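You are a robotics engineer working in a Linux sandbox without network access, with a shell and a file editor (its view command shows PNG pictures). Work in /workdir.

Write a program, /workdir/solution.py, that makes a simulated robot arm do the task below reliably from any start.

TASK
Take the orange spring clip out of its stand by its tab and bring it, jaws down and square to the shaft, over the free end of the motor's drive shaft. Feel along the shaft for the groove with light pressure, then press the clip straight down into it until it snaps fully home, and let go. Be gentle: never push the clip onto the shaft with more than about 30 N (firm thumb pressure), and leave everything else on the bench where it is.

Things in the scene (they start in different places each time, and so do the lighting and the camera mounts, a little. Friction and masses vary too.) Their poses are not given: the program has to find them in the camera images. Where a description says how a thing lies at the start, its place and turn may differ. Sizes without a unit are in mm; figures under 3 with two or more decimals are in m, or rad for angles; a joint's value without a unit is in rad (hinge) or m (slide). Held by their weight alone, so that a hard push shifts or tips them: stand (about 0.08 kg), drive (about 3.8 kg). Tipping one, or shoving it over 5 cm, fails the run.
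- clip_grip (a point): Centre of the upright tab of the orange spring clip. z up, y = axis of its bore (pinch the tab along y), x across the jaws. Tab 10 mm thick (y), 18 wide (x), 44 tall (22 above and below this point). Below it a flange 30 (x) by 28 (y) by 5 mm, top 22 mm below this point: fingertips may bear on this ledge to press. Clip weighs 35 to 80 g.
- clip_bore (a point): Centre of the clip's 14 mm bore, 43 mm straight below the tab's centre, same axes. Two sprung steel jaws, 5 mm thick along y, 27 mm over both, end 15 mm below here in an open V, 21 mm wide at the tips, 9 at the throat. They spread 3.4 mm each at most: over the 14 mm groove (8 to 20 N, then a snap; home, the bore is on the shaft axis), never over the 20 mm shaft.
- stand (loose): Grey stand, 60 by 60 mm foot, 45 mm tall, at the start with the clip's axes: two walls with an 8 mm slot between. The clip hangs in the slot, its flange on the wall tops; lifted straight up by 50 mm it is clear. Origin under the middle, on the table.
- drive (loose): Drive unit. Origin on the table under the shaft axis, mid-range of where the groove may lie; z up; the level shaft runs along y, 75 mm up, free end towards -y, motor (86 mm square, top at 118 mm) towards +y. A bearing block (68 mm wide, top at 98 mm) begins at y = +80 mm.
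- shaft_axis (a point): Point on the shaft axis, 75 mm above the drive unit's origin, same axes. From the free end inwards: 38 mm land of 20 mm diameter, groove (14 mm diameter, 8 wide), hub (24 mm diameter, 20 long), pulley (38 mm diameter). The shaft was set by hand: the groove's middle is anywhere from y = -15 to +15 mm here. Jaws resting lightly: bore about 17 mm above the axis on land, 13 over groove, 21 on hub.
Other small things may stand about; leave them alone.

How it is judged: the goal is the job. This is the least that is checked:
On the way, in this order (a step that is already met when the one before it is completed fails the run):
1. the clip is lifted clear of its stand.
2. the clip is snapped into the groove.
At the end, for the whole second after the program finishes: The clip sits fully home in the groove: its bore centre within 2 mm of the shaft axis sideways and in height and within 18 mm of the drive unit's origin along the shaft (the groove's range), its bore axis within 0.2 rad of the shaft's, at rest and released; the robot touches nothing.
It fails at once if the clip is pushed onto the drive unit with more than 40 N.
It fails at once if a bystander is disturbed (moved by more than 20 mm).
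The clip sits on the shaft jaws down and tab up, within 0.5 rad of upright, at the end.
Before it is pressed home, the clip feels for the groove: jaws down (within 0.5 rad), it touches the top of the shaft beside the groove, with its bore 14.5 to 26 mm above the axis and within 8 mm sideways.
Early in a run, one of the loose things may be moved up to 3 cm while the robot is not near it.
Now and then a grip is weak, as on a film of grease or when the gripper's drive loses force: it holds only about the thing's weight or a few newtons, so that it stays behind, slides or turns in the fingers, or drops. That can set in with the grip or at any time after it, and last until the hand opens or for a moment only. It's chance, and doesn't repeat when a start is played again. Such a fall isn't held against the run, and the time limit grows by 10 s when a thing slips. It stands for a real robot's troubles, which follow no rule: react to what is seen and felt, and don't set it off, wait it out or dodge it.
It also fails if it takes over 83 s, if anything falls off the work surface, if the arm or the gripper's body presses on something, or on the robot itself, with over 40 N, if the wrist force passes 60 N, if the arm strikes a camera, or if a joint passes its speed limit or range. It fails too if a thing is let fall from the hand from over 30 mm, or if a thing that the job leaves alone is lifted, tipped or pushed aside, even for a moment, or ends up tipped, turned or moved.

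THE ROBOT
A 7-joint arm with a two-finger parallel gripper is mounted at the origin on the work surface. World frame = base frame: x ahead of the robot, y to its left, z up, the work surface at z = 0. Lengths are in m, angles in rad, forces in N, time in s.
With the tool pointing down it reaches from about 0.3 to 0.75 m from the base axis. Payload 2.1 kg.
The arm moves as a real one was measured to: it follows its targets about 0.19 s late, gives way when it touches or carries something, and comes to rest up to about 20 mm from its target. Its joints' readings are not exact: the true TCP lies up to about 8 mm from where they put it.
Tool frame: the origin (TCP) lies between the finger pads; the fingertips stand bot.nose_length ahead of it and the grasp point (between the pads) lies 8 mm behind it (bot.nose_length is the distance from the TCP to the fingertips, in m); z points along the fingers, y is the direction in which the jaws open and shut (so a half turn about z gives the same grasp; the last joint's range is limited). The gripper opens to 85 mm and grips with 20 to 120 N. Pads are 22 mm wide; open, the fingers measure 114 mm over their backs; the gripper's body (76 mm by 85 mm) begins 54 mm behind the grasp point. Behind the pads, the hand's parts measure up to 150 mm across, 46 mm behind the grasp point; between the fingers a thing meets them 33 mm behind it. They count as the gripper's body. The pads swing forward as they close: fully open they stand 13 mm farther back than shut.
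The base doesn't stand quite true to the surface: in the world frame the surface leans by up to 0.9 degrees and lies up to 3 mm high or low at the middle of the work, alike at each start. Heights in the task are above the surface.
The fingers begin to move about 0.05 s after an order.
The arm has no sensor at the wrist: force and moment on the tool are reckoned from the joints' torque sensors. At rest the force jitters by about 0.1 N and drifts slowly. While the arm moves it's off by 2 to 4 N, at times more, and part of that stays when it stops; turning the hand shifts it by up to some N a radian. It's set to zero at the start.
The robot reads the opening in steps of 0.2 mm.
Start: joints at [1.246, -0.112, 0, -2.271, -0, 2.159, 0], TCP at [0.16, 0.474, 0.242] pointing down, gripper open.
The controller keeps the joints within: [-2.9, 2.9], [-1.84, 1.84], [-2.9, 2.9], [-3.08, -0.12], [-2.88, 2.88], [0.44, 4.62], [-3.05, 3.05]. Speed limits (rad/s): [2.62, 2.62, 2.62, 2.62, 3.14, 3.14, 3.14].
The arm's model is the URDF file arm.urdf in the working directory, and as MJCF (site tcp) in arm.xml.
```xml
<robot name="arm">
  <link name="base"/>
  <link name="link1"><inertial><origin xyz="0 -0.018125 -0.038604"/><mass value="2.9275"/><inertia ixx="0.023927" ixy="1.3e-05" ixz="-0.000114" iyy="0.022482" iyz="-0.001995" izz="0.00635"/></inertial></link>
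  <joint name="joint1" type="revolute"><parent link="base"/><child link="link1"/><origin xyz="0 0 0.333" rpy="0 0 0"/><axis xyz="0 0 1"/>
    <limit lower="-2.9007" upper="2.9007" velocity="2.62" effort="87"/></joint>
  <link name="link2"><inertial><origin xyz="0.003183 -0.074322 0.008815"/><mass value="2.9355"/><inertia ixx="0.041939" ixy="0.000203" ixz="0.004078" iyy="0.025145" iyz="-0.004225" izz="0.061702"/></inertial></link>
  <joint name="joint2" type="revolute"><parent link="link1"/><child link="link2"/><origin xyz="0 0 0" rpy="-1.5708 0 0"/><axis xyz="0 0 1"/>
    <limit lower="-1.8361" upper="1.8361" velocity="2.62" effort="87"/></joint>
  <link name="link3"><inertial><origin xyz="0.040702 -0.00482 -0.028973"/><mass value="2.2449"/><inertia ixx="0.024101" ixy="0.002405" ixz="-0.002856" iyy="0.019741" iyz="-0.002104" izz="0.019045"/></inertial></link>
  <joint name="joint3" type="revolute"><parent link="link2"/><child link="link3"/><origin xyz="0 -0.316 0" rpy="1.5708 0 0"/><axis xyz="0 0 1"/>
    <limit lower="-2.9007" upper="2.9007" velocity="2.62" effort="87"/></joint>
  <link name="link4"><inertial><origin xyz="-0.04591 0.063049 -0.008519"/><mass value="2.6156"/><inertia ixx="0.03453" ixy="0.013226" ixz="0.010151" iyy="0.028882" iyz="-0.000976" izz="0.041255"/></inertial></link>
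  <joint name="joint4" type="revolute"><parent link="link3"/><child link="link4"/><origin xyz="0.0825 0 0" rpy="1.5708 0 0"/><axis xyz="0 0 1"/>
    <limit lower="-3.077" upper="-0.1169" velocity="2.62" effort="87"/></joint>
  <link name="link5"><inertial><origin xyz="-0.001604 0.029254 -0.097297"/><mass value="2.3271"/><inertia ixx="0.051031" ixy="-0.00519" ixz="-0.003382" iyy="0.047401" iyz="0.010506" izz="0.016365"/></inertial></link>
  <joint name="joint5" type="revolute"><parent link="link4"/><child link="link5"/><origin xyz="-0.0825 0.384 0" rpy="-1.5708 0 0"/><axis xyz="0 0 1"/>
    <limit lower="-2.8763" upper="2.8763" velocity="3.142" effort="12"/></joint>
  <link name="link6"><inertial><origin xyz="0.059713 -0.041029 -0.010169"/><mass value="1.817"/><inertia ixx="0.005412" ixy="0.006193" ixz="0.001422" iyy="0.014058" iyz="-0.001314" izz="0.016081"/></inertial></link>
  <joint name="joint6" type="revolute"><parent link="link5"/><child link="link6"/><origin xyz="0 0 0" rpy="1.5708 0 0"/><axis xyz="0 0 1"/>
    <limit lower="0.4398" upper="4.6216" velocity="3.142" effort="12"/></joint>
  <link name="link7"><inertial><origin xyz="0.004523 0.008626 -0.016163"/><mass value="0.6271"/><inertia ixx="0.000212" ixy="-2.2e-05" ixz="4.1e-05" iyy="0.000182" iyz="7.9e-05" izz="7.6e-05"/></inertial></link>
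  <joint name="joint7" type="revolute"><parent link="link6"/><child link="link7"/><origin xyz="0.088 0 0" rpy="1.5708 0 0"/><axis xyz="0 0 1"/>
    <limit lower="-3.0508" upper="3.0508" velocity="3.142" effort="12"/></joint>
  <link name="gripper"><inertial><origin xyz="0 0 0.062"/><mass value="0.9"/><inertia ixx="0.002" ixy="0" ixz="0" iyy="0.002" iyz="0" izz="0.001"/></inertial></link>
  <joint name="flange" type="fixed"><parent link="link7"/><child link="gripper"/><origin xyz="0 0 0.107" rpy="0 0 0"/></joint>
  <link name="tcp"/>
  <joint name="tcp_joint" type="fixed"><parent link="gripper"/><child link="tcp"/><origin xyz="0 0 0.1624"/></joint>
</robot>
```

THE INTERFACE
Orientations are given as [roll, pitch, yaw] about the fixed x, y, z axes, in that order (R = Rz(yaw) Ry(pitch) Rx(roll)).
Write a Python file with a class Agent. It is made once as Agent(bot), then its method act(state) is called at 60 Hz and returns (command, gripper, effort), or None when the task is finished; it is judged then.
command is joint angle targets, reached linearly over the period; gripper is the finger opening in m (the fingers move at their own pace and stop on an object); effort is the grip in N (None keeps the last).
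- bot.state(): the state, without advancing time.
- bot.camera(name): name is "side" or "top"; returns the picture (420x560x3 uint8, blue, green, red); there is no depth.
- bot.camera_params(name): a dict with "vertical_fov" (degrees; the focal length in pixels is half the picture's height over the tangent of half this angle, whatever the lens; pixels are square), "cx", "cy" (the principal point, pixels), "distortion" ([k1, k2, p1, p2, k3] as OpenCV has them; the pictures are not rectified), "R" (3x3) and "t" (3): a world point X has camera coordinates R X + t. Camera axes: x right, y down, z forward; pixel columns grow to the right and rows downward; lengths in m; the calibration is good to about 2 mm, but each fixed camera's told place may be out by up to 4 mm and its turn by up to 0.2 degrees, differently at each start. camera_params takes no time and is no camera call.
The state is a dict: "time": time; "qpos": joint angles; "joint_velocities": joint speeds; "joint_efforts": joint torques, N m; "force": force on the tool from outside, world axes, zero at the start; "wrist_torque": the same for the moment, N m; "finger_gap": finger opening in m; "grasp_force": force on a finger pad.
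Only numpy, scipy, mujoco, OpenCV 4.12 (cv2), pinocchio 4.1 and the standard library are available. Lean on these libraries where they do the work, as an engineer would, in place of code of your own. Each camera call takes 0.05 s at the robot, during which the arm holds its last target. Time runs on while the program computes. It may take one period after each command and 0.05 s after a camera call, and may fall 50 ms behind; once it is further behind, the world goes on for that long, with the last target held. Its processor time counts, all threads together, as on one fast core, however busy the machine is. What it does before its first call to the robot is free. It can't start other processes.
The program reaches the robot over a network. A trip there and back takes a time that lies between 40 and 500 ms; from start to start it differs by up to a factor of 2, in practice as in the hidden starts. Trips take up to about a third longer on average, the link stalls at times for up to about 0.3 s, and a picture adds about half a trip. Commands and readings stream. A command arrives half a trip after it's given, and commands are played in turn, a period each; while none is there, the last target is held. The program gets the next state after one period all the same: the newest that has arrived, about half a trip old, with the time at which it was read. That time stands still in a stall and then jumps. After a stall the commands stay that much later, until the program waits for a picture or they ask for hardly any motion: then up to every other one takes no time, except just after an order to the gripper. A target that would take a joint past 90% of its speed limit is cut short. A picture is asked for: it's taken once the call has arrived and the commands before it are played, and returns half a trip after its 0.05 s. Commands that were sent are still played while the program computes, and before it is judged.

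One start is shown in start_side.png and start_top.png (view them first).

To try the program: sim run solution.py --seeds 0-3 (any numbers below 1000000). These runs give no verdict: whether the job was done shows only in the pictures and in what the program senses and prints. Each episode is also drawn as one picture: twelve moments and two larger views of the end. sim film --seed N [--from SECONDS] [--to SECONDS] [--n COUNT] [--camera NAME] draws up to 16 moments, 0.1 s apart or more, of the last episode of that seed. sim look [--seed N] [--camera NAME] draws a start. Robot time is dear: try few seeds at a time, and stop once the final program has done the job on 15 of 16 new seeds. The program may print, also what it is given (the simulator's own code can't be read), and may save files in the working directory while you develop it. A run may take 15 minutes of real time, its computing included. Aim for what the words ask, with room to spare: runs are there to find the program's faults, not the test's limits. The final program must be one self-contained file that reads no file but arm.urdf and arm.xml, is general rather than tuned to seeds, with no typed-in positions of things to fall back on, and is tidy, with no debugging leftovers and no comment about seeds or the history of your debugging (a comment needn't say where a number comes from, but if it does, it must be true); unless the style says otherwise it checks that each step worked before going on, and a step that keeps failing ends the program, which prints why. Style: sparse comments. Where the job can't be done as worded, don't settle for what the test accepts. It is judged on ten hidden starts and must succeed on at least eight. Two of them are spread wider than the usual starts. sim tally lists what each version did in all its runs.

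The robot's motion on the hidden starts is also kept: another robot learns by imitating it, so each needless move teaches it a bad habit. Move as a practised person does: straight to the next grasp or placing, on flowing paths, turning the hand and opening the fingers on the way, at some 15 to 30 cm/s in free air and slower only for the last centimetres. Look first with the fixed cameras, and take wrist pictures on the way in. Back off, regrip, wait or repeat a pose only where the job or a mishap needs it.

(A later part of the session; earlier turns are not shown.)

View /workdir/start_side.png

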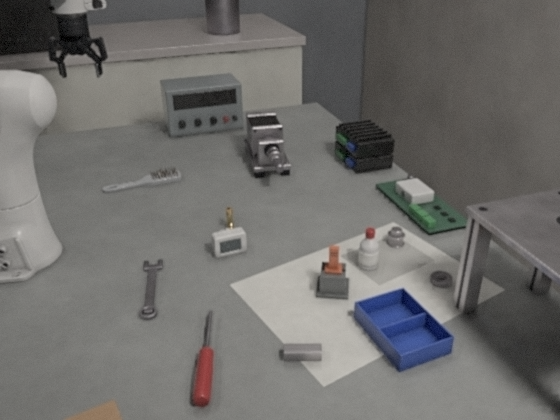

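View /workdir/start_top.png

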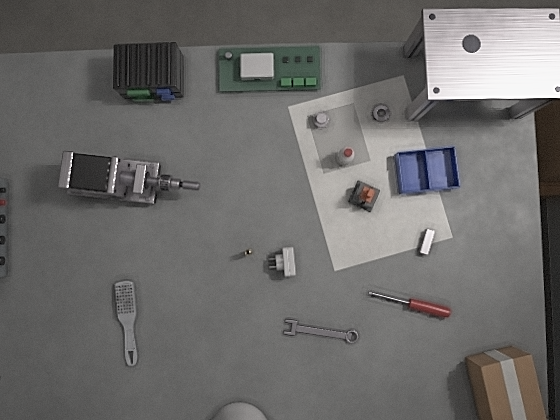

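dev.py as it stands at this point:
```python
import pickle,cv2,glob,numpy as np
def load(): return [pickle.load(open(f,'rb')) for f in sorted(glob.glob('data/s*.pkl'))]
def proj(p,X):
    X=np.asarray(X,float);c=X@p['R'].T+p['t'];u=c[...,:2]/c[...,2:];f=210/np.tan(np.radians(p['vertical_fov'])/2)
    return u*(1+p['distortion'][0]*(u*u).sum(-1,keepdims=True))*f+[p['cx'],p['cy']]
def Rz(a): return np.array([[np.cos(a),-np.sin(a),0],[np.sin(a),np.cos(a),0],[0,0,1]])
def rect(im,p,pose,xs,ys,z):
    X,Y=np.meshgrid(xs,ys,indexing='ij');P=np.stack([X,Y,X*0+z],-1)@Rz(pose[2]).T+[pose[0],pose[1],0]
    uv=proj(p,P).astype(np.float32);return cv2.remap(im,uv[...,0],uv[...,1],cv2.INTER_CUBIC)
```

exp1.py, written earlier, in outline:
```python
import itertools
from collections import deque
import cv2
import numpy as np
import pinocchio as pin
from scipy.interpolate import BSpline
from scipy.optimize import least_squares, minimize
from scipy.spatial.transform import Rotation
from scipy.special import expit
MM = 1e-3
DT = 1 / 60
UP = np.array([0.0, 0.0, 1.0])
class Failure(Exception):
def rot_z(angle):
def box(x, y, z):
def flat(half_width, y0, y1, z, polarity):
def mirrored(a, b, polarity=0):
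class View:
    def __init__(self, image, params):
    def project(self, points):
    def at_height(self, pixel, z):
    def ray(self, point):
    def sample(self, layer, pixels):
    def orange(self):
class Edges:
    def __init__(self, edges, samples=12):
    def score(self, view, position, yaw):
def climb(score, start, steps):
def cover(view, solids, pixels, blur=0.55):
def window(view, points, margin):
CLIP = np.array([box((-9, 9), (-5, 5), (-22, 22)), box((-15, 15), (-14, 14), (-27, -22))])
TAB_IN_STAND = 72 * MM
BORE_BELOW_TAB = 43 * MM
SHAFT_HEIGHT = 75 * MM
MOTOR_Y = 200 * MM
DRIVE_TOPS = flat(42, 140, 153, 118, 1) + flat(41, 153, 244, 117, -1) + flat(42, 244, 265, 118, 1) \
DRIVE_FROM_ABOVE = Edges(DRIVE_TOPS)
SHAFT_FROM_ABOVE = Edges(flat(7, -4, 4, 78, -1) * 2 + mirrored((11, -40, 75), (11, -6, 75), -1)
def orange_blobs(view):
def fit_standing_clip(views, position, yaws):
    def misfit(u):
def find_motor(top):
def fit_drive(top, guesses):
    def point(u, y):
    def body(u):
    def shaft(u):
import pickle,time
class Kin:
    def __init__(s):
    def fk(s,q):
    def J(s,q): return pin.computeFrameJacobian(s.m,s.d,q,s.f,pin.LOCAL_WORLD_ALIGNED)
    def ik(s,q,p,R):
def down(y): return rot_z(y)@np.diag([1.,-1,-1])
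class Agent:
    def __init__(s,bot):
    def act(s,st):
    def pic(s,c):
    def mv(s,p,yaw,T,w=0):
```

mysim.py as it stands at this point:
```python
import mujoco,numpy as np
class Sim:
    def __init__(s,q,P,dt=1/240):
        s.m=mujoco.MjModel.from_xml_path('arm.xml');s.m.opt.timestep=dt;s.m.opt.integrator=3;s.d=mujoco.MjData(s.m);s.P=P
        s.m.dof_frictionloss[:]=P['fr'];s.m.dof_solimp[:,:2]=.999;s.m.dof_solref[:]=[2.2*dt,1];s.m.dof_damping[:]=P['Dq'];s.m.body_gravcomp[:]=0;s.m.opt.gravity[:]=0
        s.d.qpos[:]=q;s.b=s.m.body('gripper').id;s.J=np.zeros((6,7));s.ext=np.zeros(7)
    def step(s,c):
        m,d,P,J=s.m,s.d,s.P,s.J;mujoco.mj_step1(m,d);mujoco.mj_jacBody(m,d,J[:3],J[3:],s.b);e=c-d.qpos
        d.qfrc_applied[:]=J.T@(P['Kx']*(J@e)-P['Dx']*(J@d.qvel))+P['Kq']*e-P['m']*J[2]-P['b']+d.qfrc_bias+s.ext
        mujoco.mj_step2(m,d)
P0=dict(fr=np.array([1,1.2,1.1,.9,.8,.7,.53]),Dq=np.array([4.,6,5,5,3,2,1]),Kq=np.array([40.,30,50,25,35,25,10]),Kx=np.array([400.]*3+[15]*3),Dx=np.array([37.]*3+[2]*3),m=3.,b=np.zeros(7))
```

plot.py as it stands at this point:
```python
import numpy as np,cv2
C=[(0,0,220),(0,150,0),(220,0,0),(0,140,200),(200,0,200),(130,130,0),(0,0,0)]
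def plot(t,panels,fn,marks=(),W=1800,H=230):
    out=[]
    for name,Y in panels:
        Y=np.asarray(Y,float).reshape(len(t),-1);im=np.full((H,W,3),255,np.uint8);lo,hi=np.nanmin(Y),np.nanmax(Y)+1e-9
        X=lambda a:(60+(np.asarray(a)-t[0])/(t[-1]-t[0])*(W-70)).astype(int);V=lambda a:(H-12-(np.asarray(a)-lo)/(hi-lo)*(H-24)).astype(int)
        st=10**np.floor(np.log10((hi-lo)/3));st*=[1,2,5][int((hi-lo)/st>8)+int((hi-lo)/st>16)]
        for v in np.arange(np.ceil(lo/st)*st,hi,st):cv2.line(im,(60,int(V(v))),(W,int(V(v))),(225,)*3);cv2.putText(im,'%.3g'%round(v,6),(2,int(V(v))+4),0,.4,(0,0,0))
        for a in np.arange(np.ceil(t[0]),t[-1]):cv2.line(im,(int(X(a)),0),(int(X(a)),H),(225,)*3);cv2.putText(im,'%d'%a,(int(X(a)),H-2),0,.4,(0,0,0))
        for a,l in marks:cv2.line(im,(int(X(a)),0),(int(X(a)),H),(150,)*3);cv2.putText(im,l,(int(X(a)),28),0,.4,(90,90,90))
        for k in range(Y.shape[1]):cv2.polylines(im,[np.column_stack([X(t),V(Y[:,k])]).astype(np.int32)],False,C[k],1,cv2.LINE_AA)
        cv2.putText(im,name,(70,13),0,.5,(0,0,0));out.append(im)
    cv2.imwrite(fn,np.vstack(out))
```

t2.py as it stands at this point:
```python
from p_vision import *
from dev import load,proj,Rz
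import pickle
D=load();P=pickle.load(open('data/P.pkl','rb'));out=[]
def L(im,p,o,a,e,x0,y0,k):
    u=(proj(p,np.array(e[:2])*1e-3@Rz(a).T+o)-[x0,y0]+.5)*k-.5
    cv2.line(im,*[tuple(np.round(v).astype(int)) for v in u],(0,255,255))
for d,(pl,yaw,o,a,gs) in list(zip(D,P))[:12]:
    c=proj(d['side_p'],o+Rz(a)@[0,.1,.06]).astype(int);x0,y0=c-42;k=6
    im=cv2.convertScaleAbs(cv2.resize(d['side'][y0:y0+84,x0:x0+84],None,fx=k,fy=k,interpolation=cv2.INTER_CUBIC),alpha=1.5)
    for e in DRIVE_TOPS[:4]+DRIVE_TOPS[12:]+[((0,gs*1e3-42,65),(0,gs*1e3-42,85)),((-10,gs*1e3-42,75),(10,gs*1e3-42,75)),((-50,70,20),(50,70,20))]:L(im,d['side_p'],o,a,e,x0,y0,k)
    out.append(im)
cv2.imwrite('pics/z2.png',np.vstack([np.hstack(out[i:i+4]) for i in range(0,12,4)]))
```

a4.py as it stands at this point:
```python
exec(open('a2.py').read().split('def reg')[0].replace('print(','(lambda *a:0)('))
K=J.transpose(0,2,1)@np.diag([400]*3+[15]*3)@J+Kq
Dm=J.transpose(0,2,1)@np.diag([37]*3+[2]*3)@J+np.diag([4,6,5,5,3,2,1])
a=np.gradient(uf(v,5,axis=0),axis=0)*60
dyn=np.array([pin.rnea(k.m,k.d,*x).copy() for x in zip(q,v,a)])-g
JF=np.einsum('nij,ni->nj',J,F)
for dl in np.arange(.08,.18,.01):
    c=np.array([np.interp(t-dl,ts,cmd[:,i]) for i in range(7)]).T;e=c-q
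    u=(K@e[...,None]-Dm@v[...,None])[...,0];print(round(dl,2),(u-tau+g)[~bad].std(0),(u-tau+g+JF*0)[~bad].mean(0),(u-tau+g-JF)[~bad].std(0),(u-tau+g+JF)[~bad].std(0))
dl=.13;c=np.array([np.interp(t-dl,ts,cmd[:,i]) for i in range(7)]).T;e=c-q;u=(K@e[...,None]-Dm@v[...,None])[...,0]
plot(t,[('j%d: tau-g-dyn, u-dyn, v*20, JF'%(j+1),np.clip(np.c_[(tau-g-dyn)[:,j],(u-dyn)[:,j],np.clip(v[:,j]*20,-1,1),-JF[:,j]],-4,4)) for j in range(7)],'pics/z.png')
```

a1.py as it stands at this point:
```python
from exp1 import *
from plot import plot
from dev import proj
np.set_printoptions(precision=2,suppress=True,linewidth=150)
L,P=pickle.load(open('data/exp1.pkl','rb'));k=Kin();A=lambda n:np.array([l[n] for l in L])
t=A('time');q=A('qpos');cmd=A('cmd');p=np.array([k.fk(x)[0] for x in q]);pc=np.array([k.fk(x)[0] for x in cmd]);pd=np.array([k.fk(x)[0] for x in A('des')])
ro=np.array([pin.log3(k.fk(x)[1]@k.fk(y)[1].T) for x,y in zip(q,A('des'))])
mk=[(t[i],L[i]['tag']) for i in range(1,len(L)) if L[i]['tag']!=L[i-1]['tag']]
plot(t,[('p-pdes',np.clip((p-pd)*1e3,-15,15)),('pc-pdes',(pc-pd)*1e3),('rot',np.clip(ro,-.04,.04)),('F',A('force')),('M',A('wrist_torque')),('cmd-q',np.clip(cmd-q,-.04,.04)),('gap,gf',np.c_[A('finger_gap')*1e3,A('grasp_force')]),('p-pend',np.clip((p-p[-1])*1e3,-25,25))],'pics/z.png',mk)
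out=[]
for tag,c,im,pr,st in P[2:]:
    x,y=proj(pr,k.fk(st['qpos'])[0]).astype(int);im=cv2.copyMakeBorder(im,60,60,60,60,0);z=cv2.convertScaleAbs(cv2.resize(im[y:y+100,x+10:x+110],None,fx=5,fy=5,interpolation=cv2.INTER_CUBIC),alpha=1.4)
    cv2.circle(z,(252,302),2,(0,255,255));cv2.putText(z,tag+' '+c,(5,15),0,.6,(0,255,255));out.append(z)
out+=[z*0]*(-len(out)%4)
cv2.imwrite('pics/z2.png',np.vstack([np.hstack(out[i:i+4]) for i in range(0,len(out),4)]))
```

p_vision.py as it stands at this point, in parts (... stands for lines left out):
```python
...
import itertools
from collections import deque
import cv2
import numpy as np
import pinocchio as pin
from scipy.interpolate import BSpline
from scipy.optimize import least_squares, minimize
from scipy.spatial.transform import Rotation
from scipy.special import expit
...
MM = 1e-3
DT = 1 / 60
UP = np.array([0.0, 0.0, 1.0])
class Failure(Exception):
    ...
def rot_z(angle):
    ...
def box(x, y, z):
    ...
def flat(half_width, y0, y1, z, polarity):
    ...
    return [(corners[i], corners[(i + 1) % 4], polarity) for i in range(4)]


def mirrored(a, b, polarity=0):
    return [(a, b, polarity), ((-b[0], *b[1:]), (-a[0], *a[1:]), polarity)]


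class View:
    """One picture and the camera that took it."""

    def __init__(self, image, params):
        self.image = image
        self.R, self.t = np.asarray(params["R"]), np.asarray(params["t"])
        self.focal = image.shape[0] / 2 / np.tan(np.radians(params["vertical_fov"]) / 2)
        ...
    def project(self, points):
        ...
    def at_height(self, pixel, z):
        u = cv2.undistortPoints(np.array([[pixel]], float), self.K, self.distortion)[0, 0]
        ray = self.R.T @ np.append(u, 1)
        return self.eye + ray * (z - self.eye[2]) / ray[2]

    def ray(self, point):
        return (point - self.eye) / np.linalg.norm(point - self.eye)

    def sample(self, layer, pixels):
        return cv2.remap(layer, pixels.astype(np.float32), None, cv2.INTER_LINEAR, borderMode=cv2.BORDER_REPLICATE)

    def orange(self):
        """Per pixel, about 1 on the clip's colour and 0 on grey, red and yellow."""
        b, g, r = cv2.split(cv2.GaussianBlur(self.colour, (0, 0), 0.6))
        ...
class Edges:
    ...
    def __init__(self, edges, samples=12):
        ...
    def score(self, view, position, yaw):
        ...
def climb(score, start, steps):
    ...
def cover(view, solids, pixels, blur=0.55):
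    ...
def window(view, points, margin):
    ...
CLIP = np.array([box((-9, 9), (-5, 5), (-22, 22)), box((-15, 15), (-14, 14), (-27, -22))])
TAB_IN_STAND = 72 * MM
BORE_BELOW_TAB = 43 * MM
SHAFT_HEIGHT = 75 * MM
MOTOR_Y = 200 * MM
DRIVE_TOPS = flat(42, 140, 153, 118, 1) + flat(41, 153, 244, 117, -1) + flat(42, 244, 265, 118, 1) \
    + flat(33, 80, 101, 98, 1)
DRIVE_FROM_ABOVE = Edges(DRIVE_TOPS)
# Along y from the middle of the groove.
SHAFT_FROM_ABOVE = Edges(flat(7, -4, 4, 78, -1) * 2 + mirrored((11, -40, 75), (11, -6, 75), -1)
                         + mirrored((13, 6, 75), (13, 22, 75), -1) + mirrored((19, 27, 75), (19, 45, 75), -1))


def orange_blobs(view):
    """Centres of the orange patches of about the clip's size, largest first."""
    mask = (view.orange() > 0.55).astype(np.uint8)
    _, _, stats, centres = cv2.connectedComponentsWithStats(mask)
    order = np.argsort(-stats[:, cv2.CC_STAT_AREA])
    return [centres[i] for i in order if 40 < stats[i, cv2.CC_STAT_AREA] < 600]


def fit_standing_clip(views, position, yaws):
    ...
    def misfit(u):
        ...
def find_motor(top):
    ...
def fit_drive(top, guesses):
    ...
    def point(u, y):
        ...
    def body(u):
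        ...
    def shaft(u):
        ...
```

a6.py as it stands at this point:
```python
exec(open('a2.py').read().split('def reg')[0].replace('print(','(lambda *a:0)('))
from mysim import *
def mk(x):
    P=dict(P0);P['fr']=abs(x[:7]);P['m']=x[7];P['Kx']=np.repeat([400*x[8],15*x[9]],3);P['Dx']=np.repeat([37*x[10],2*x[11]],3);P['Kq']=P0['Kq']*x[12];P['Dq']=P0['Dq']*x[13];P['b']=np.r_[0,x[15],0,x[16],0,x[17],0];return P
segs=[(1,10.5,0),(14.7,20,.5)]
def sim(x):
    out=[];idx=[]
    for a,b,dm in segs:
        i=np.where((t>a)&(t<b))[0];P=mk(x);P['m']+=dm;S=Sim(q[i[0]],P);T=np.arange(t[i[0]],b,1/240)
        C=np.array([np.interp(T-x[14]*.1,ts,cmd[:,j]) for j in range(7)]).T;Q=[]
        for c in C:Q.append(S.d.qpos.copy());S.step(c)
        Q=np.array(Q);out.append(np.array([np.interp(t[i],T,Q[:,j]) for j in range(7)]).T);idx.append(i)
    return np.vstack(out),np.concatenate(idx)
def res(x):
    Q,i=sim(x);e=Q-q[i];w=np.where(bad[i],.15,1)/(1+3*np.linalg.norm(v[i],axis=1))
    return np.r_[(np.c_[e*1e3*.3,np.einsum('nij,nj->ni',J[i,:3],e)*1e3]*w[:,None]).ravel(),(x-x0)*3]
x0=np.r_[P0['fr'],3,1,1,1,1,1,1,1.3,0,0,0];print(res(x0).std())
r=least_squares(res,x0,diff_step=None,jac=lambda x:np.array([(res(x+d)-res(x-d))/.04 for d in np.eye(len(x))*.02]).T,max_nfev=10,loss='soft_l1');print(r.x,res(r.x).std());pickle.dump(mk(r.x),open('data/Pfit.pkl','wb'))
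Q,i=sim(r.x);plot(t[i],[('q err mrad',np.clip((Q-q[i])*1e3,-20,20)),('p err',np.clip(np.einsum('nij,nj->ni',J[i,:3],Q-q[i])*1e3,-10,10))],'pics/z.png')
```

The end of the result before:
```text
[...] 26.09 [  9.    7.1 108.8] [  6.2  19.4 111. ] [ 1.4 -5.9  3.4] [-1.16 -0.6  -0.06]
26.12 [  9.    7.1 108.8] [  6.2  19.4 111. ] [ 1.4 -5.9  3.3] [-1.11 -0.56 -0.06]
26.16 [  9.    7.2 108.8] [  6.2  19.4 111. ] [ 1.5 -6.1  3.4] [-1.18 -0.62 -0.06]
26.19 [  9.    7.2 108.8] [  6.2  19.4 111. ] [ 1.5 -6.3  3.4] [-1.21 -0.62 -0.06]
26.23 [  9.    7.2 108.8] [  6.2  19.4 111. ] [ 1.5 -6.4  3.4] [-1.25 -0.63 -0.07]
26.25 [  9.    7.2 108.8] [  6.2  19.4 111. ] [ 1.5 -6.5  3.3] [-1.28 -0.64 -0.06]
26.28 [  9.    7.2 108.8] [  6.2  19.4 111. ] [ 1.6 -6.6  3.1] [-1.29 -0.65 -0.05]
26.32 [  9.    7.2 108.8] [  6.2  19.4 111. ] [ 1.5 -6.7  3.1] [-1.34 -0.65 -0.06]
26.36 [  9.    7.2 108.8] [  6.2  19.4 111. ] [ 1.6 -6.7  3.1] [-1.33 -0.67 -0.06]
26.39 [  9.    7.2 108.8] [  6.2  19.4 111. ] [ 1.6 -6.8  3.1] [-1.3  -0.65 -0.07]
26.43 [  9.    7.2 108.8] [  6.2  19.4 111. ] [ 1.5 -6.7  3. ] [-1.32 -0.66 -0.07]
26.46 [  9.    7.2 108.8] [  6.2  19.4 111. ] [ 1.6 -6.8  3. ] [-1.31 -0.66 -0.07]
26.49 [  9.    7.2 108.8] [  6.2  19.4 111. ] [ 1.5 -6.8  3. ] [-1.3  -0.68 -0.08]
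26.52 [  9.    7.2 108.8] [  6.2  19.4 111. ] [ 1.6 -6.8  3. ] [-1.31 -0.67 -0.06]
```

```bash
cd /workdir; cat > t3.py <<'E'
from p_vision import *
from dev import load,proj,Rz
import pickle
def arc(x,y,z,r,a0,a1,n):
    p=[(x+r*np.cos(a),y,z+r*np.sin(a)) for a in np.radians(np.linspace(a0,a1,n+1))]
    return [(a,b,-1) for a,b in zip(p,p[1:])]
E=Edges(arc(0,79,75,20,-10,190,6)+arc(35,139,110,4.5,0,360,4)+arc(-35,139,110,4.5,0,360,4),4)
D=load();P=pickle.load(open('data/P.pkl','rb'));acc={}
for d,(pl,yaw,o,a,gs) in zip(D,P):
    s=View(d['side'],d['side_p'])
    f=lambda u:E.score(s,o+[u[0],u[1],0],a)
    u,q=climb(f,max((np.array([x,y])*MM for x in range(-16,17,2) for y in range(-32,33,4)),key=f),np.array([1,2])*MM)
    print((u*1e3).round(1),round(q,2),((pl[1]-pl[0])*1e3).round(1))
    for y in(.139,.079,.07):
        X,Z=np.meshgrid(np.arange(-.065,.065,.0002),np.arange(.14,-.02,-.0002))
        uv=proj(d['side_p'],np.stack([X,X*0+y,Z],-1)@Rz(a).T+o+[u[0],u[1],0]).astype(np.float32)
        acc.setdefault(y,[]).append(cv2.remap(d['side'],uv,None,cv2.INTER_CUBIC))
out=[]
for y,v in acc.items():
    m=cv2.convertScaleAbs(np.mean(v,0),alpha=2)
    for z in range(-10,140,10):cv2.line(m,(0,(140-z)*5),(15,(140-z)*5),(0,255,255));cv2.putText(m,str(z),(17,(140-z)*5+4),0,.4,(0,255,255))
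    for x in range(-60,61,10):cv2.line(m,((x+65)*5,0),((x+65)*5,15),(0,255,255));cv2.putText(m,str(x),((x+65)*5-10,28),0,.4,(0,255,255))
    out.append(m)
cv2.imwrite('pics/z.png',np.hstack(out))
from exp1 import Kin
k=Kin();L,PP=pickle.load(open('data/exp1.pkl','rb'));out=[]
for tag,c,im,pr,st in [PP[i] for i in(5,7,12)]:
    p,R=k.fk(st['qpos']);g=st['finger_gap']*1e3;tip=11-(56.9-np.sqrt(57.15**2-(g/2-5)**2))
    x0,y0=proj(pr,p).astype(int)-[25,25];z=cv2.convertScaleAbs(cv2.resize(im[y0:y0+55,x0:x0+50],None,fx=13,fy=13,interpolation=cv2.INTER_CUBIC),alpha=1.8)
    for sg in(1,-1):
        u=(proj(pr,box((-11,11),(sg*g/2,sg*(g/2+7)),(tip-37,tip))@R.T+p)-[x0,y0]+.5)*13
        cv2.polylines(z,[cv2.convexHull(u.astype(np.int32))],True,(0,255,255))
    out.append(z)
cv2.imwrite('pics/z2.png',np.hstack(out))
E
python t3.py
```

View /workdir/pics/z.png

View /workdir/pics/z2.png

```text
[  3.6 -21.6] 1.67 [  0.9 -12.8   0. ]
[-9.7 -7.7] 2.4 [-4.9 -7.1  0. ]
[1.5 4.5] 2.12 [0.8 1.1 0. ]
[ -2.6 -15.4] 1.96 [-1.9 -6.4  0. ]
[-1.4 -2.1] 2.14 [-2.  -2.7  0. ]
[-4.7 -2.8] 2.44 [-3.3  2.3  0. ]
[ 2.7 -3.6] 2.53 [0.9 3.6 0. ]
[-3.1 -1.4] 1.93 [-2.6  1.4  0. ]
[ -4.  -15.3] 2.11 [-2.2 -7.5  0. ]
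[-10.5  -5.5] 2.12 [-10.4  -2.8   0. ]
[0.3 8. ] 1.98 [-0.4  4.5  0. ]
[4.7 4.1] 1.73 [3.1 2.2 0. ]
[-8.3 -4.2] 2.41 [-6.4 -0.2  0. ]
[-3.6 -2.6] 1.9 [-5.7 -1.6  0. ]
[ -2.  -14.9] 2.45 [-1.4 -7.5  0. ]
[ -2.7 -11.9] 2.41 [-2.7 -4.5  0. ]
```

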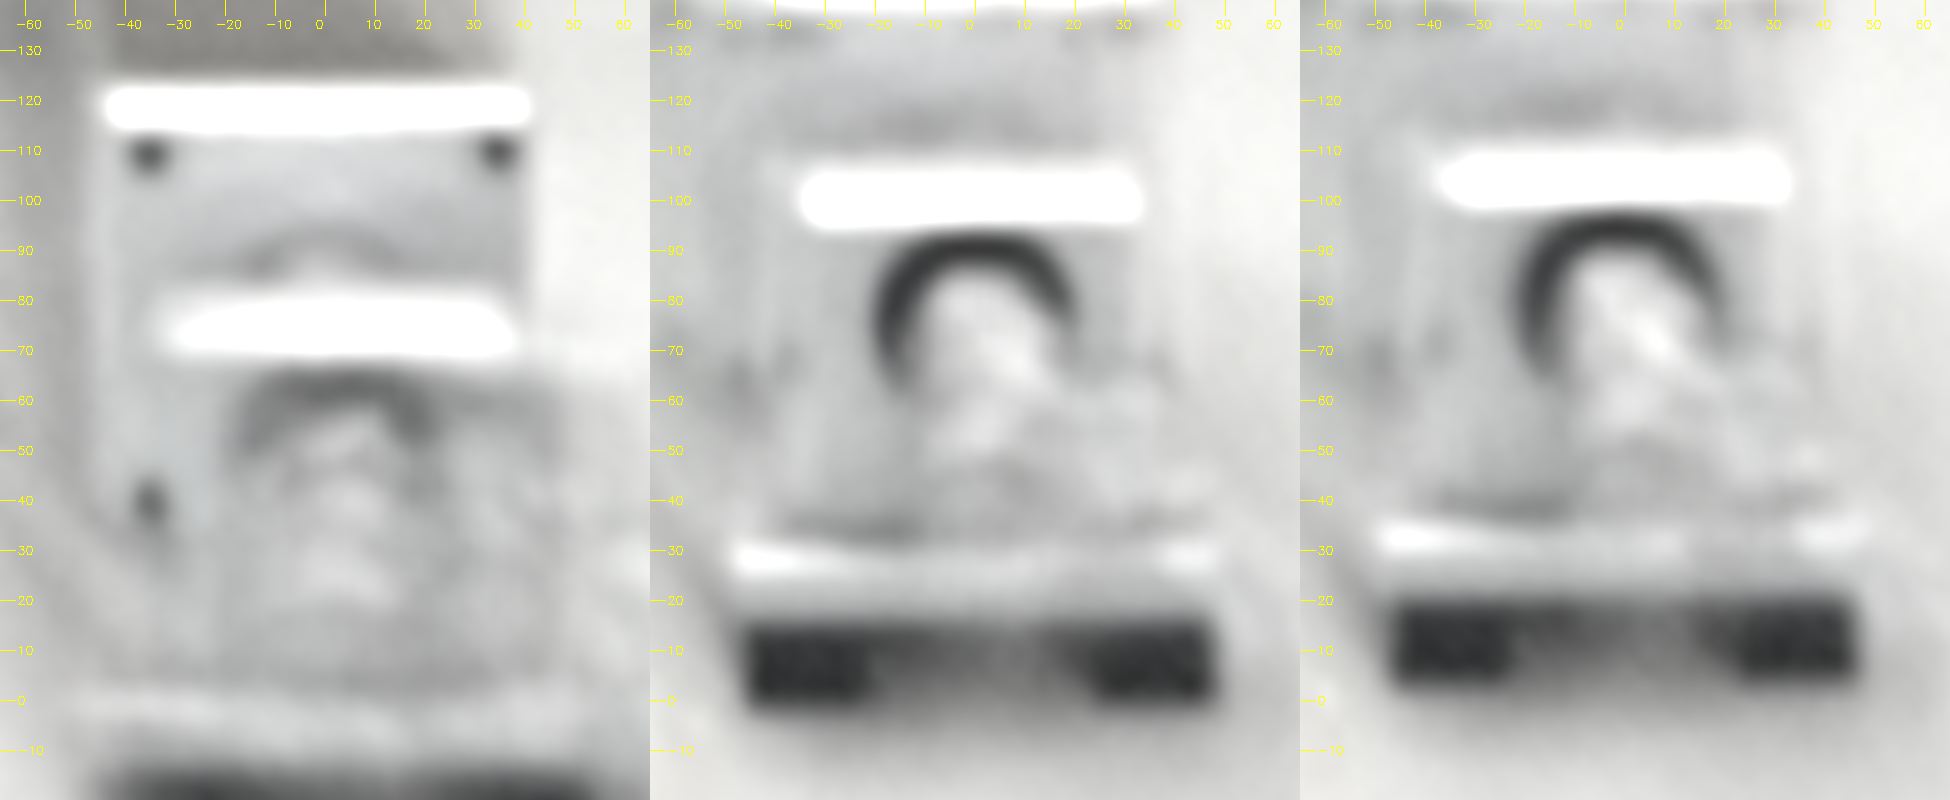

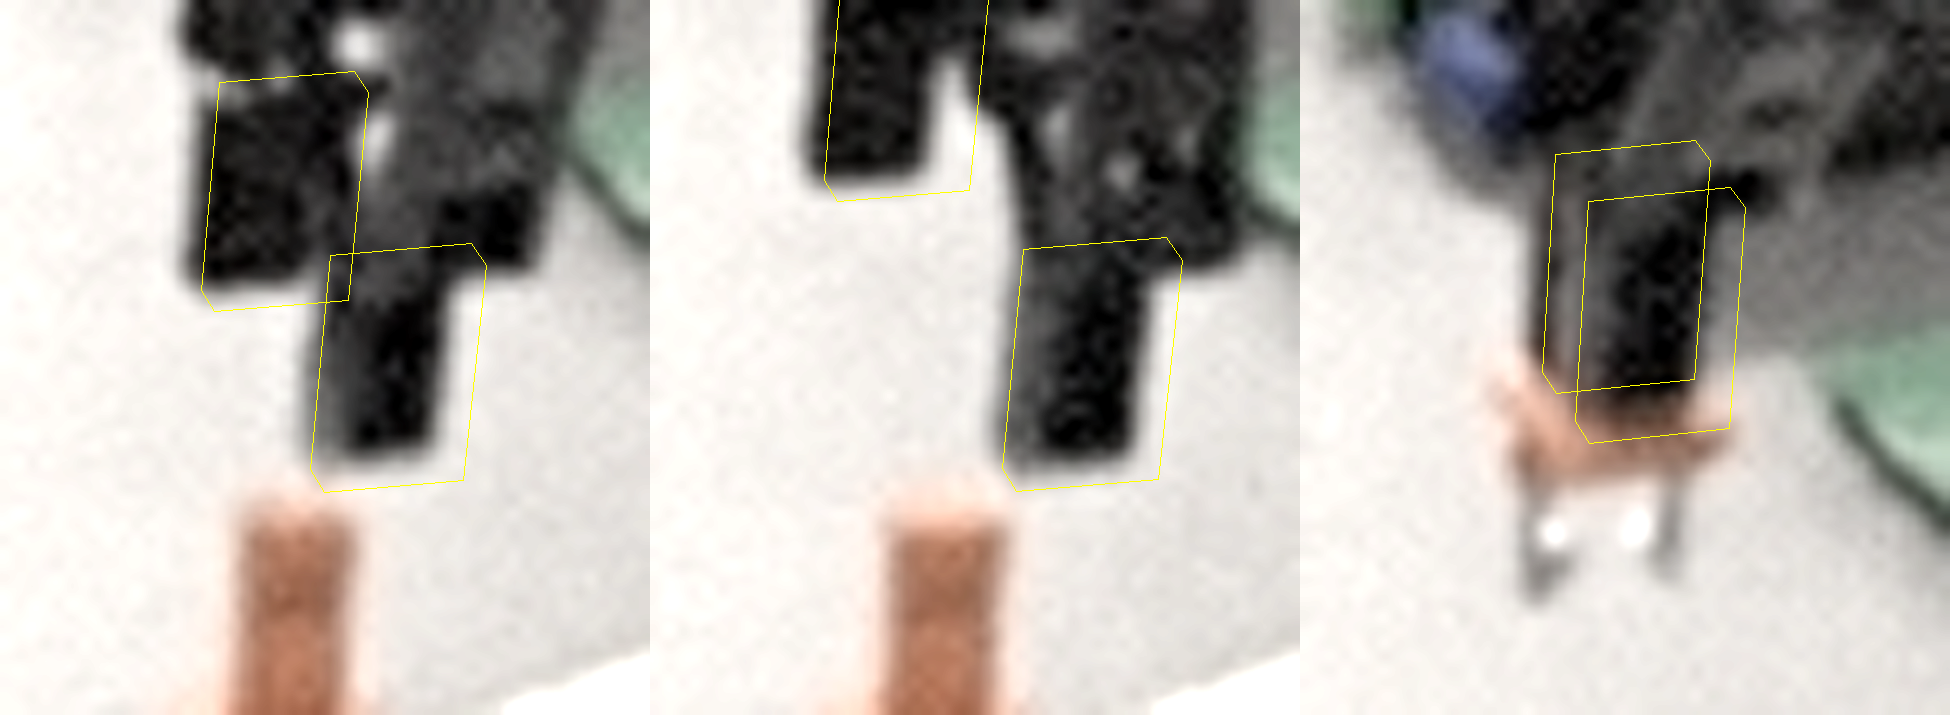

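```bash
cd /workdir; python - <<'E'
s=open('p_vision.py').read()
s=s.replace('''class View:''','''def arc(x, y, z, radius, first, last, pieces):
    """Rim of a dark disc that faces -y, between two angles in degrees."""
    angles = np.radians(np.linspace(first, last, pieces + 1))
    rim = [(x + radius * np.cos(a), y, z + radius * np.sin(a)) for a in angles]
    return [(a, b, -1) for a, b in zip(rim, rim[1:])]


class View:''')
s=s.replace('''    def sample(self''','''    def across(self, point):
        """Two directions square to the line of sight at the point: rightward and upward."""
        right = np.cross(self.ray(point), UP)
        right /= np.linalg.norm(right)
        return np.array([right, np.cross(right, self.ray(point))])

    def sample(self''')
s=s.replace('''

def orange_blobs''','''# The motor's upper screws and the rubber feet show on either side of a hand that is over the shaft.
DRIVE_FLANKS = arc(35, 139, 110, 4.5, 0, 360, 4) + arc(-35, 139, 110, 4.5, 0, 360, 4) \\
    + mirrored((47, 78, 0), (47, 78, 15), -1) + mirrored((47, 78, 15), (23, 78, 15), -1) \\
    + mirrored((23, 78, 0), (47, 78, 0), -1)
DRIVE_FRONT = Edges(DRIVE_FLANKS + arc(0, 79, 75, 20, -10, 190, 6), 4)
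DRIVE_BEHIND_HAND = Edges(DRIVE_FLANKS, 4)
BEARING = np.array([0, 80 * MM, SHAFT_HEIGHT])


def orange_blobs''',1)
s+='''

def fit_drive_front(side, edges, origin, yaw, reach):
    """Drive origin as the side camera sees it, searched within reach of the given one, and the quality of fit."""
    right = side.across(origin)[0]
    axes = np.array([right, 2 * np.cross(UP, right)])

    def score(u):
        return edges.score(side, origin + u @ axes, yaw)

    steps = np.arange(-reach, reach + MM, 3 * MM)
    trials = [np.array(u) for u in itertools.product(steps, steps[abs(steps) < 20 * MM])]
    best, quality = climb(score, max(trials, key=score), np.array([MM, MM]))
    return origin + best @ axes, quality


def finger_solids(gap, nose):
    """The two fingertips, and loose bounds on the linkage above them, in the tool frame."""
    half = gap / 2 / MM
    tip = nose / MM - 57 + np.sqrt(57 ** 2 - (half - 5) ** 2)
    tips = [box((-11, 11), (side * half, side * (half + 7)), (tip - 38, tip)) for side in (-1, 1)]
    links = [box((-21, 21), (side * half, side * (half + 42)), (tip - 110, tip - 29)) for side in (-1, 1)]
    return np.array(tips), np.array(links)


def fit_fingers(side, empty, pose, gap, nose):
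    """TCP as the side camera sees it, from how the fingertips darken the empty scene, and the misfit."""
    tips, links = (solids @ pose.rotation.T + pose.translation for solids in finger_solids(gap, nose))
    pixels, index = window(side, tips, 9)
    seen, behind = (np.exp(view.grey[index]) for view in (side, empty))
    lit = np.percentile(seen / behind, 75)
    behind = behind * np.clip(lit, 0.6, 1.3)
    black = np.percentile(seen, 8)
    axes = side.across(pose.translation)

    def misfit(u, weight):
        drawn = cover(side, tips + u @ axes, pixels)
        shade = np.sqrt(drawn * black ** 2 + (1 - drawn) * behind ** 2)
        return (shade - seen) / behind.mean() * weight

    def free_of_links(u):
        return 1 - cover(side, links + u @ axes, pixels)

    steps = np.arange(-12, 13, 4) * MM
    best = min(map(np.array, itertools.product(steps, steps)), key=lambda u: abs(misfit(u, free_of_links(0 * u))).sum())
    for _ in range(2):
        weight = free_of_links(best)
        fit = least_squares(misfit, best, args=(weight,), x_scale=MM, loss="soft_l1", f_scale=0.15, xtol=1e-2)
        best = fit.x
    unexplained = (misfit(best + 1, weight) ** 2).sum()
    return pose.translation + best @ axes, (fit.fun ** 2).sum() / unexplained


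def fit_held_clip(side, pose, clip, nose):
    """Pose of the clip between the fingers as the side camera sees it, and the misfit."""
    tips, links = (solids @ pose.rotation.T + pose.translation for solids in finger_solids(10 * MM, nose))
    near = np.argmin(np.linalg.norm(tips.mean(1) - side.eye, axis=1))
    finger = tips[near:near + 1]
    pixels, index = window(side, np.array([clip.act(np.array([0, 0, z])) for z in (-0.065, 0.01)]), 16)
    seen = side.orange()[index]
    axes = side.across(clip.translation)

    def placed(u):
        moved = clip * pin.SE3(pin.exp3(np.array([0, u[4], 0])), np.array([u[2], 0, u[3]]))
        return pin.SE3(moved.rotation, moved.translation + u[:2] @ axes)

    def misfit(u):
        guess = placed(u)
        drawn = cover(side, CLIP @ guess.rotation.T + guess.translation, pixels, 0.7)
        drawn *= 1 - cover(side, finger + u[:2] @ axes, pixels, 0.7)
        drawn *= 1 - cover(side, links[near:near + 1] + u[:2] @ axes, pixels, 0.7)
        gain = np.clip(drawn @ seen / (drawn @ drawn + 1e-6), 0.7, 1.3)
        return np.append(drawn * gain - seen, u / spread * 0.3)

    spread = np.array([4 * MM, 4 * MM, 3 * MM, 15 * MM, 0.3])
    starts = [np.array([right * MM, 0, 0, -slide * MM, 0]) for right in (-8, 0, 8) for slide in range(-5, 36, 5)]
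    fit = least_squares(misfit, min(starts, key=lambda u: (misfit(u) ** 2).sum()), x_scale=spread, xtol=1e-2,
                        ftol=1e-3, max_nfev=15)
    return placed(fit.x), fit.x, 2 * fit.cost / (seen @ seen + 1e-6)
'''
open('p_vision.py','w').write(s)
E
cat > p_arm.py <<'E'


def hand_down(yaw):
    return rot_z(yaw) @ np.diag([1.0, -1.0, -1.0])


def smoothstep(u):
    u = np.clip(u, 0, 1)
    return u * u * (3 - 2 * u)


def timed_path(points, speed, end_speed=0.0, acceleration=0.7):
    """Positions, one per period, along the rounded polygon, and the share of the way done at each."""
    degree = min(2, len(points) - 1)
    knots = np.r_[[0] * degree, np.linspace(0, 1, len(points) - degree + 1), [1] * degree]
    curve = BSpline(knots, np.array(points), degree)(np.linspace(0, 1, 300))
    steps = np.diff(curve, axis=0)
    lengths = np.linalg.norm(steps, axis=1) + 1e-9
    bend = np.linalg.norm(np.diff(steps / lengths[:, None], axis=0), axis=1) / lengths[1:]
    way = np.r_[0, np.cumsum(lengths)]
    limit = np.r_[0, np.minimum(speed ** 2, acceleration / (bend + 1e-9)), end_speed ** 2]
    gain = 2 * acceleration * way
    limit = np.minimum.accumulate(limit - gain) + gain
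    limit = np.minimum.accumulate((limit + gain)[::-1])[::-1] - gain
    pace = np.sqrt(np.maximum(limit, 0))
    times = np.r_[0, np.cumsum(2 * lengths / (pace[1:] + pace[:-1] + 1e-9))]
    done = np.interp(np.arange(0, times[-1], DT), times, way)
    kernel = np.hanning(16)[1:-1]
    done = np.r_[np.zeros(len(kernel) - 1), done, way[-1] + end_speed * DT * np.arange(len(kernel))]
    done = np.convolve(done, kernel / kernel.sum(), "valid")
    done = done[done <= way[-1] + 1e-9]
    return np.column_stack([np.interp(done, way, column) for column in curve.T]), done / way[-1]


class Arm:
    """Turns a wanted TCP pose and push into joint targets, allowing for the arm's softness and friction."""

    JOINT_STIFFNESS = np.diag([40, 30, 50, 25, 35, 25, 10])
    JOINT_DAMPING = np.diag([4, 6, 5, 5, 3, 2, 1])
    FLANGE_STIFFNESS = np.diag([400] * 3 + [15] * 3)
    FLANGE_DAMPING = np.diag([37] * 3 + [2] * 3)
    FRICTION = np.array([1.1, 1.2, 0.8, 0.85, 0.7, 0.62, 0.52])
    SAG_WEIGHT = 2.3
    SAG_TORQUE = np.array([0, -0.7, 0, 0, 0, -0.2, 0])
    RANGE = np.array([[-2.9, -1.83, -2.9, -3.07, -2.87, 0.44, -3.05], [2.9, 1.83, 2.9, -0.12, 2.87, 4.62, 3.05]])

    def __init__(self):
        self.model = pin.buildModelFromUrdf("arm.urdf")
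        self.data = self.model.createData()
        self.tcp, self.flange = self.model.getFrameId("tcp"), self.model.getFrameId("gripper")
        self.q = self.position = self.rotation = None
        self.push = np.zeros(3)
        self.trim = np.zeros(6)
        self.touching = False
        self.velocity, self.acceleration, self.sliding = np.zeros((3, 7))
        self.recent = deque(maxlen=36)

    def start(self, q):
        self.q = q.copy()
        pose = self.pose(q)
        self.position, self.rotation = pose.translation.copy(), pose.rotation.copy()

    def pose(self, q):
        pin.framesForwardKinematics(self.model, self.data, q)
        return self.data.oMf[self.tcp].copy()

    def jacobian(self, q, frame=None):
        return pin.computeFrameJacobian(self.model, self.data, q, frame or self.tcp, pin.LOCAL_WORLD_ALIGNED)

    def joint_step(self, q, twist):
        """Joint motion for a small tool motion, with the third joint kept still."""
        return np.insert(np.linalg.solve(np.delete(self.jacobian(q), 2, axis=1), twist), 2, 0)

    def solve(self, q, position, rotation, rounds=2):
        for _ in range(rounds):
            pose = self.pose(q)
            step = self.joint_step(q, np.r_[position - pose.translation, pin.log3(rotation @ pose.rotation.T)])
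            q = q + step / max(1, abs(step).max() / 0.3)
        return q

    def stray(self, measured):
        """How far the hand is off the path just ordered, wherever along it the hand may be."""
        older = list(self.recent)[:-6] or self.recent
        position, rotation = min(older, key=lambda pose: ((pose[0] - measured.translation) ** 2).sum())
        return np.r_[position - measured.translation, pin.log3(rotation @ measured.rotation.T)]

    def command(self, measured):
        q = self.solve(self.q, self.position, self.rotation)
        velocity = (q - self.q) / DT
        self.acceleration += 0.3 * ((velocity - self.velocity) / DT - self.acceleration)
        self.q, self.velocity = q, velocity
        self.recent.append((self.position.copy(), self.rotation.copy()))

        creep = np.zeros(7)
        if not self.touching:
            error = self.stray(measured)
            slow = np.linalg.norm(self.recent[-1][0] - self.recent[0][0]) < 0.1
            self.trim[:3] = np.clip(self.trim[:3] + (1.5 * error[:3] if slow else -self.trim[:3]) * DT, -6 * MM, 6 * MM)
            creep = self.joint_step(q, np.r_[error[:3], 0, 0, 0])
        self.sliding += 0.3 * (np.clip((velocity + creep) / 0.004, -1, 1) - self.sliding)

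        flange = self.jacobian(q, self.flange)
        stiffness = flange.T @ self.FLANGE_STIFFNESS @ flange + self.JOINT_STIFFNESS
        damping = flange.T @ self.FLANGE_DAMPING @ flange + self.JOINT_DAMPING
        torque = self.FRICTION * self.sliding + damping @ velocity + self.SAG_TORQUE + self.SAG_WEIGHT * flange[2]
        torque += pin.crba(self.model, self.data, q) @ self.acceleration + self.jacobian(q)[:3].T @ self.push
        target = q + self.joint_step(q, self.trim) + np.linalg.solve(stiffness, torque)
        return np.clip(target, self.RANGE[0] + 0.03, self.RANGE[1] - 0.03)
E
cat > t4.py <<'E'
exec(open('p_vision.py').read()+open('p_arm.py').read())
from mysim import *
from plot import plot
import pickle,sys
np.set_printoptions(precision=2,suppress=True,linewidth=150)
def trial(P,delay,c,show=None):
    q0=np.array([1.246,-.1053,0,-2.2705,0,2.1593,0]);S=Sim(q0,P);A=Arm();A.start(q0);Q=deque([q0]*delay);log=[];prev=q0;ends=[]
    def tick():
        nonlocal prev
        m=A.pose(S.d.qpos.copy());Q.append(A.command(m));c=Q.popleft()
        for i in range(4):S.step(prev+(c-prev)*(i+1)/4)
        prev=c;log.append(np.r_[A.stray(m)*1e3,A.trim[:3]*1e3,(m.translation-A.position)*1e3,S.d.qvel,Q[-1]-A.q])
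    def mv(pts,R,v,w,e=0):
        R0=A.rotation;d=pin.log3(R@R0.T)
        for p,u in zip(*timed_path([A.position]+pts,v,e)):A.position=p;A.rotation=pin.exp3(d*smoothstep(u))@R0;tick()
        for i in range(int(w*60)):tick()
        ends.append(log[-1][9:12])
    mv([np.array([.42,.2,.24]),c+[0,0,.13],c+[0,0,.06]],hand_down(-.3),.3,.5)
    mv([c+[.004,-.004,.04],c+[.004,-.004,.02],c+[.004,-.004,0]],hand_down(-.3),.12,.35)
    for i in range(40):tick()
    h=np.array([.55,.1,.155]);p=A.position
    mv([p+[0,0,.04],p+[0,0,.12],h+[0,0,.04],h],hand_down(.2),.3,.5)
    mv([h+[-.003,0,-.01],h+[-.003,0,-.03]],hand_down(.2),.05,.3)
    L=np.array(log);t=np.arange(len(L))/60
    if show:plot(t,[('stray',L[:,:3]),('rot',L[:,3:6]),('trim',L[:,6:9]),('err',np.clip(L[:,9:12],-5,5)),('qd',L[:,12:19]),('cmd',L[:,19:])],show)
    print(np.array(ends).ravel())
Pf=pickle.load(open('data/Pfit.pkl','rb'))
for f in(1,.8,1.2):
  for dl,c in((8,[.5,-.2,.07]),(12,[.65,-.25,.07]),(10,[.37,-.3,.07])):
    trial(dict(Pf,fr=Pf['fr']*f),dl,np.array(c),'pics/z.png' if f==1 and dl==8 else None)
E
python t4.py
```

View /workdir/pics/z.png

```text
[ 0.88  0.47  0.78  2.23 -2.04  0.51  1.2  -0.52  1.46 -0.13  1.23 -0.73]
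[ 1.72  0.31  0.09  2.15 -1.73  1.24  2.3  -0.36 -0.31  0.62  0.21  0.24]
[ 1.53  0.05  0.07  1.42 -3.03  0.59  1.27 -0.63  0.4   0.26  1.26 -0.4 ]
[-0.6   0.82  1.87  1.59 -0.    1.8  -1.44  0.19  2.29  0.45  0.05 -0.78]
[-0.03  0.8   1.16  2.11  0.15 -0.58  1.96 -0.93  1.02  0.6   0.37 -2.16]
[-0.33  0.91  1.57  1.37 -1.85  0.31 -0.7  -1.1   1.57  0.29  1.37 -1.89]
[ 1.    0.57 -0.8   1.27 -2.33  1.03  0.94 -0.51 -0.8  -0.35  0.61  0.79]
[ 0.83  0.99 -0.15  1.56 -3.04  1.84  0.85 -0.65 -0.96  0.05 -0.37  0.46]
[ 1.33  0.27 -0.67  0.91 -1.94  0.71  0.18 -0.98 -1.08  0.16  0.93  0.7 ]
```

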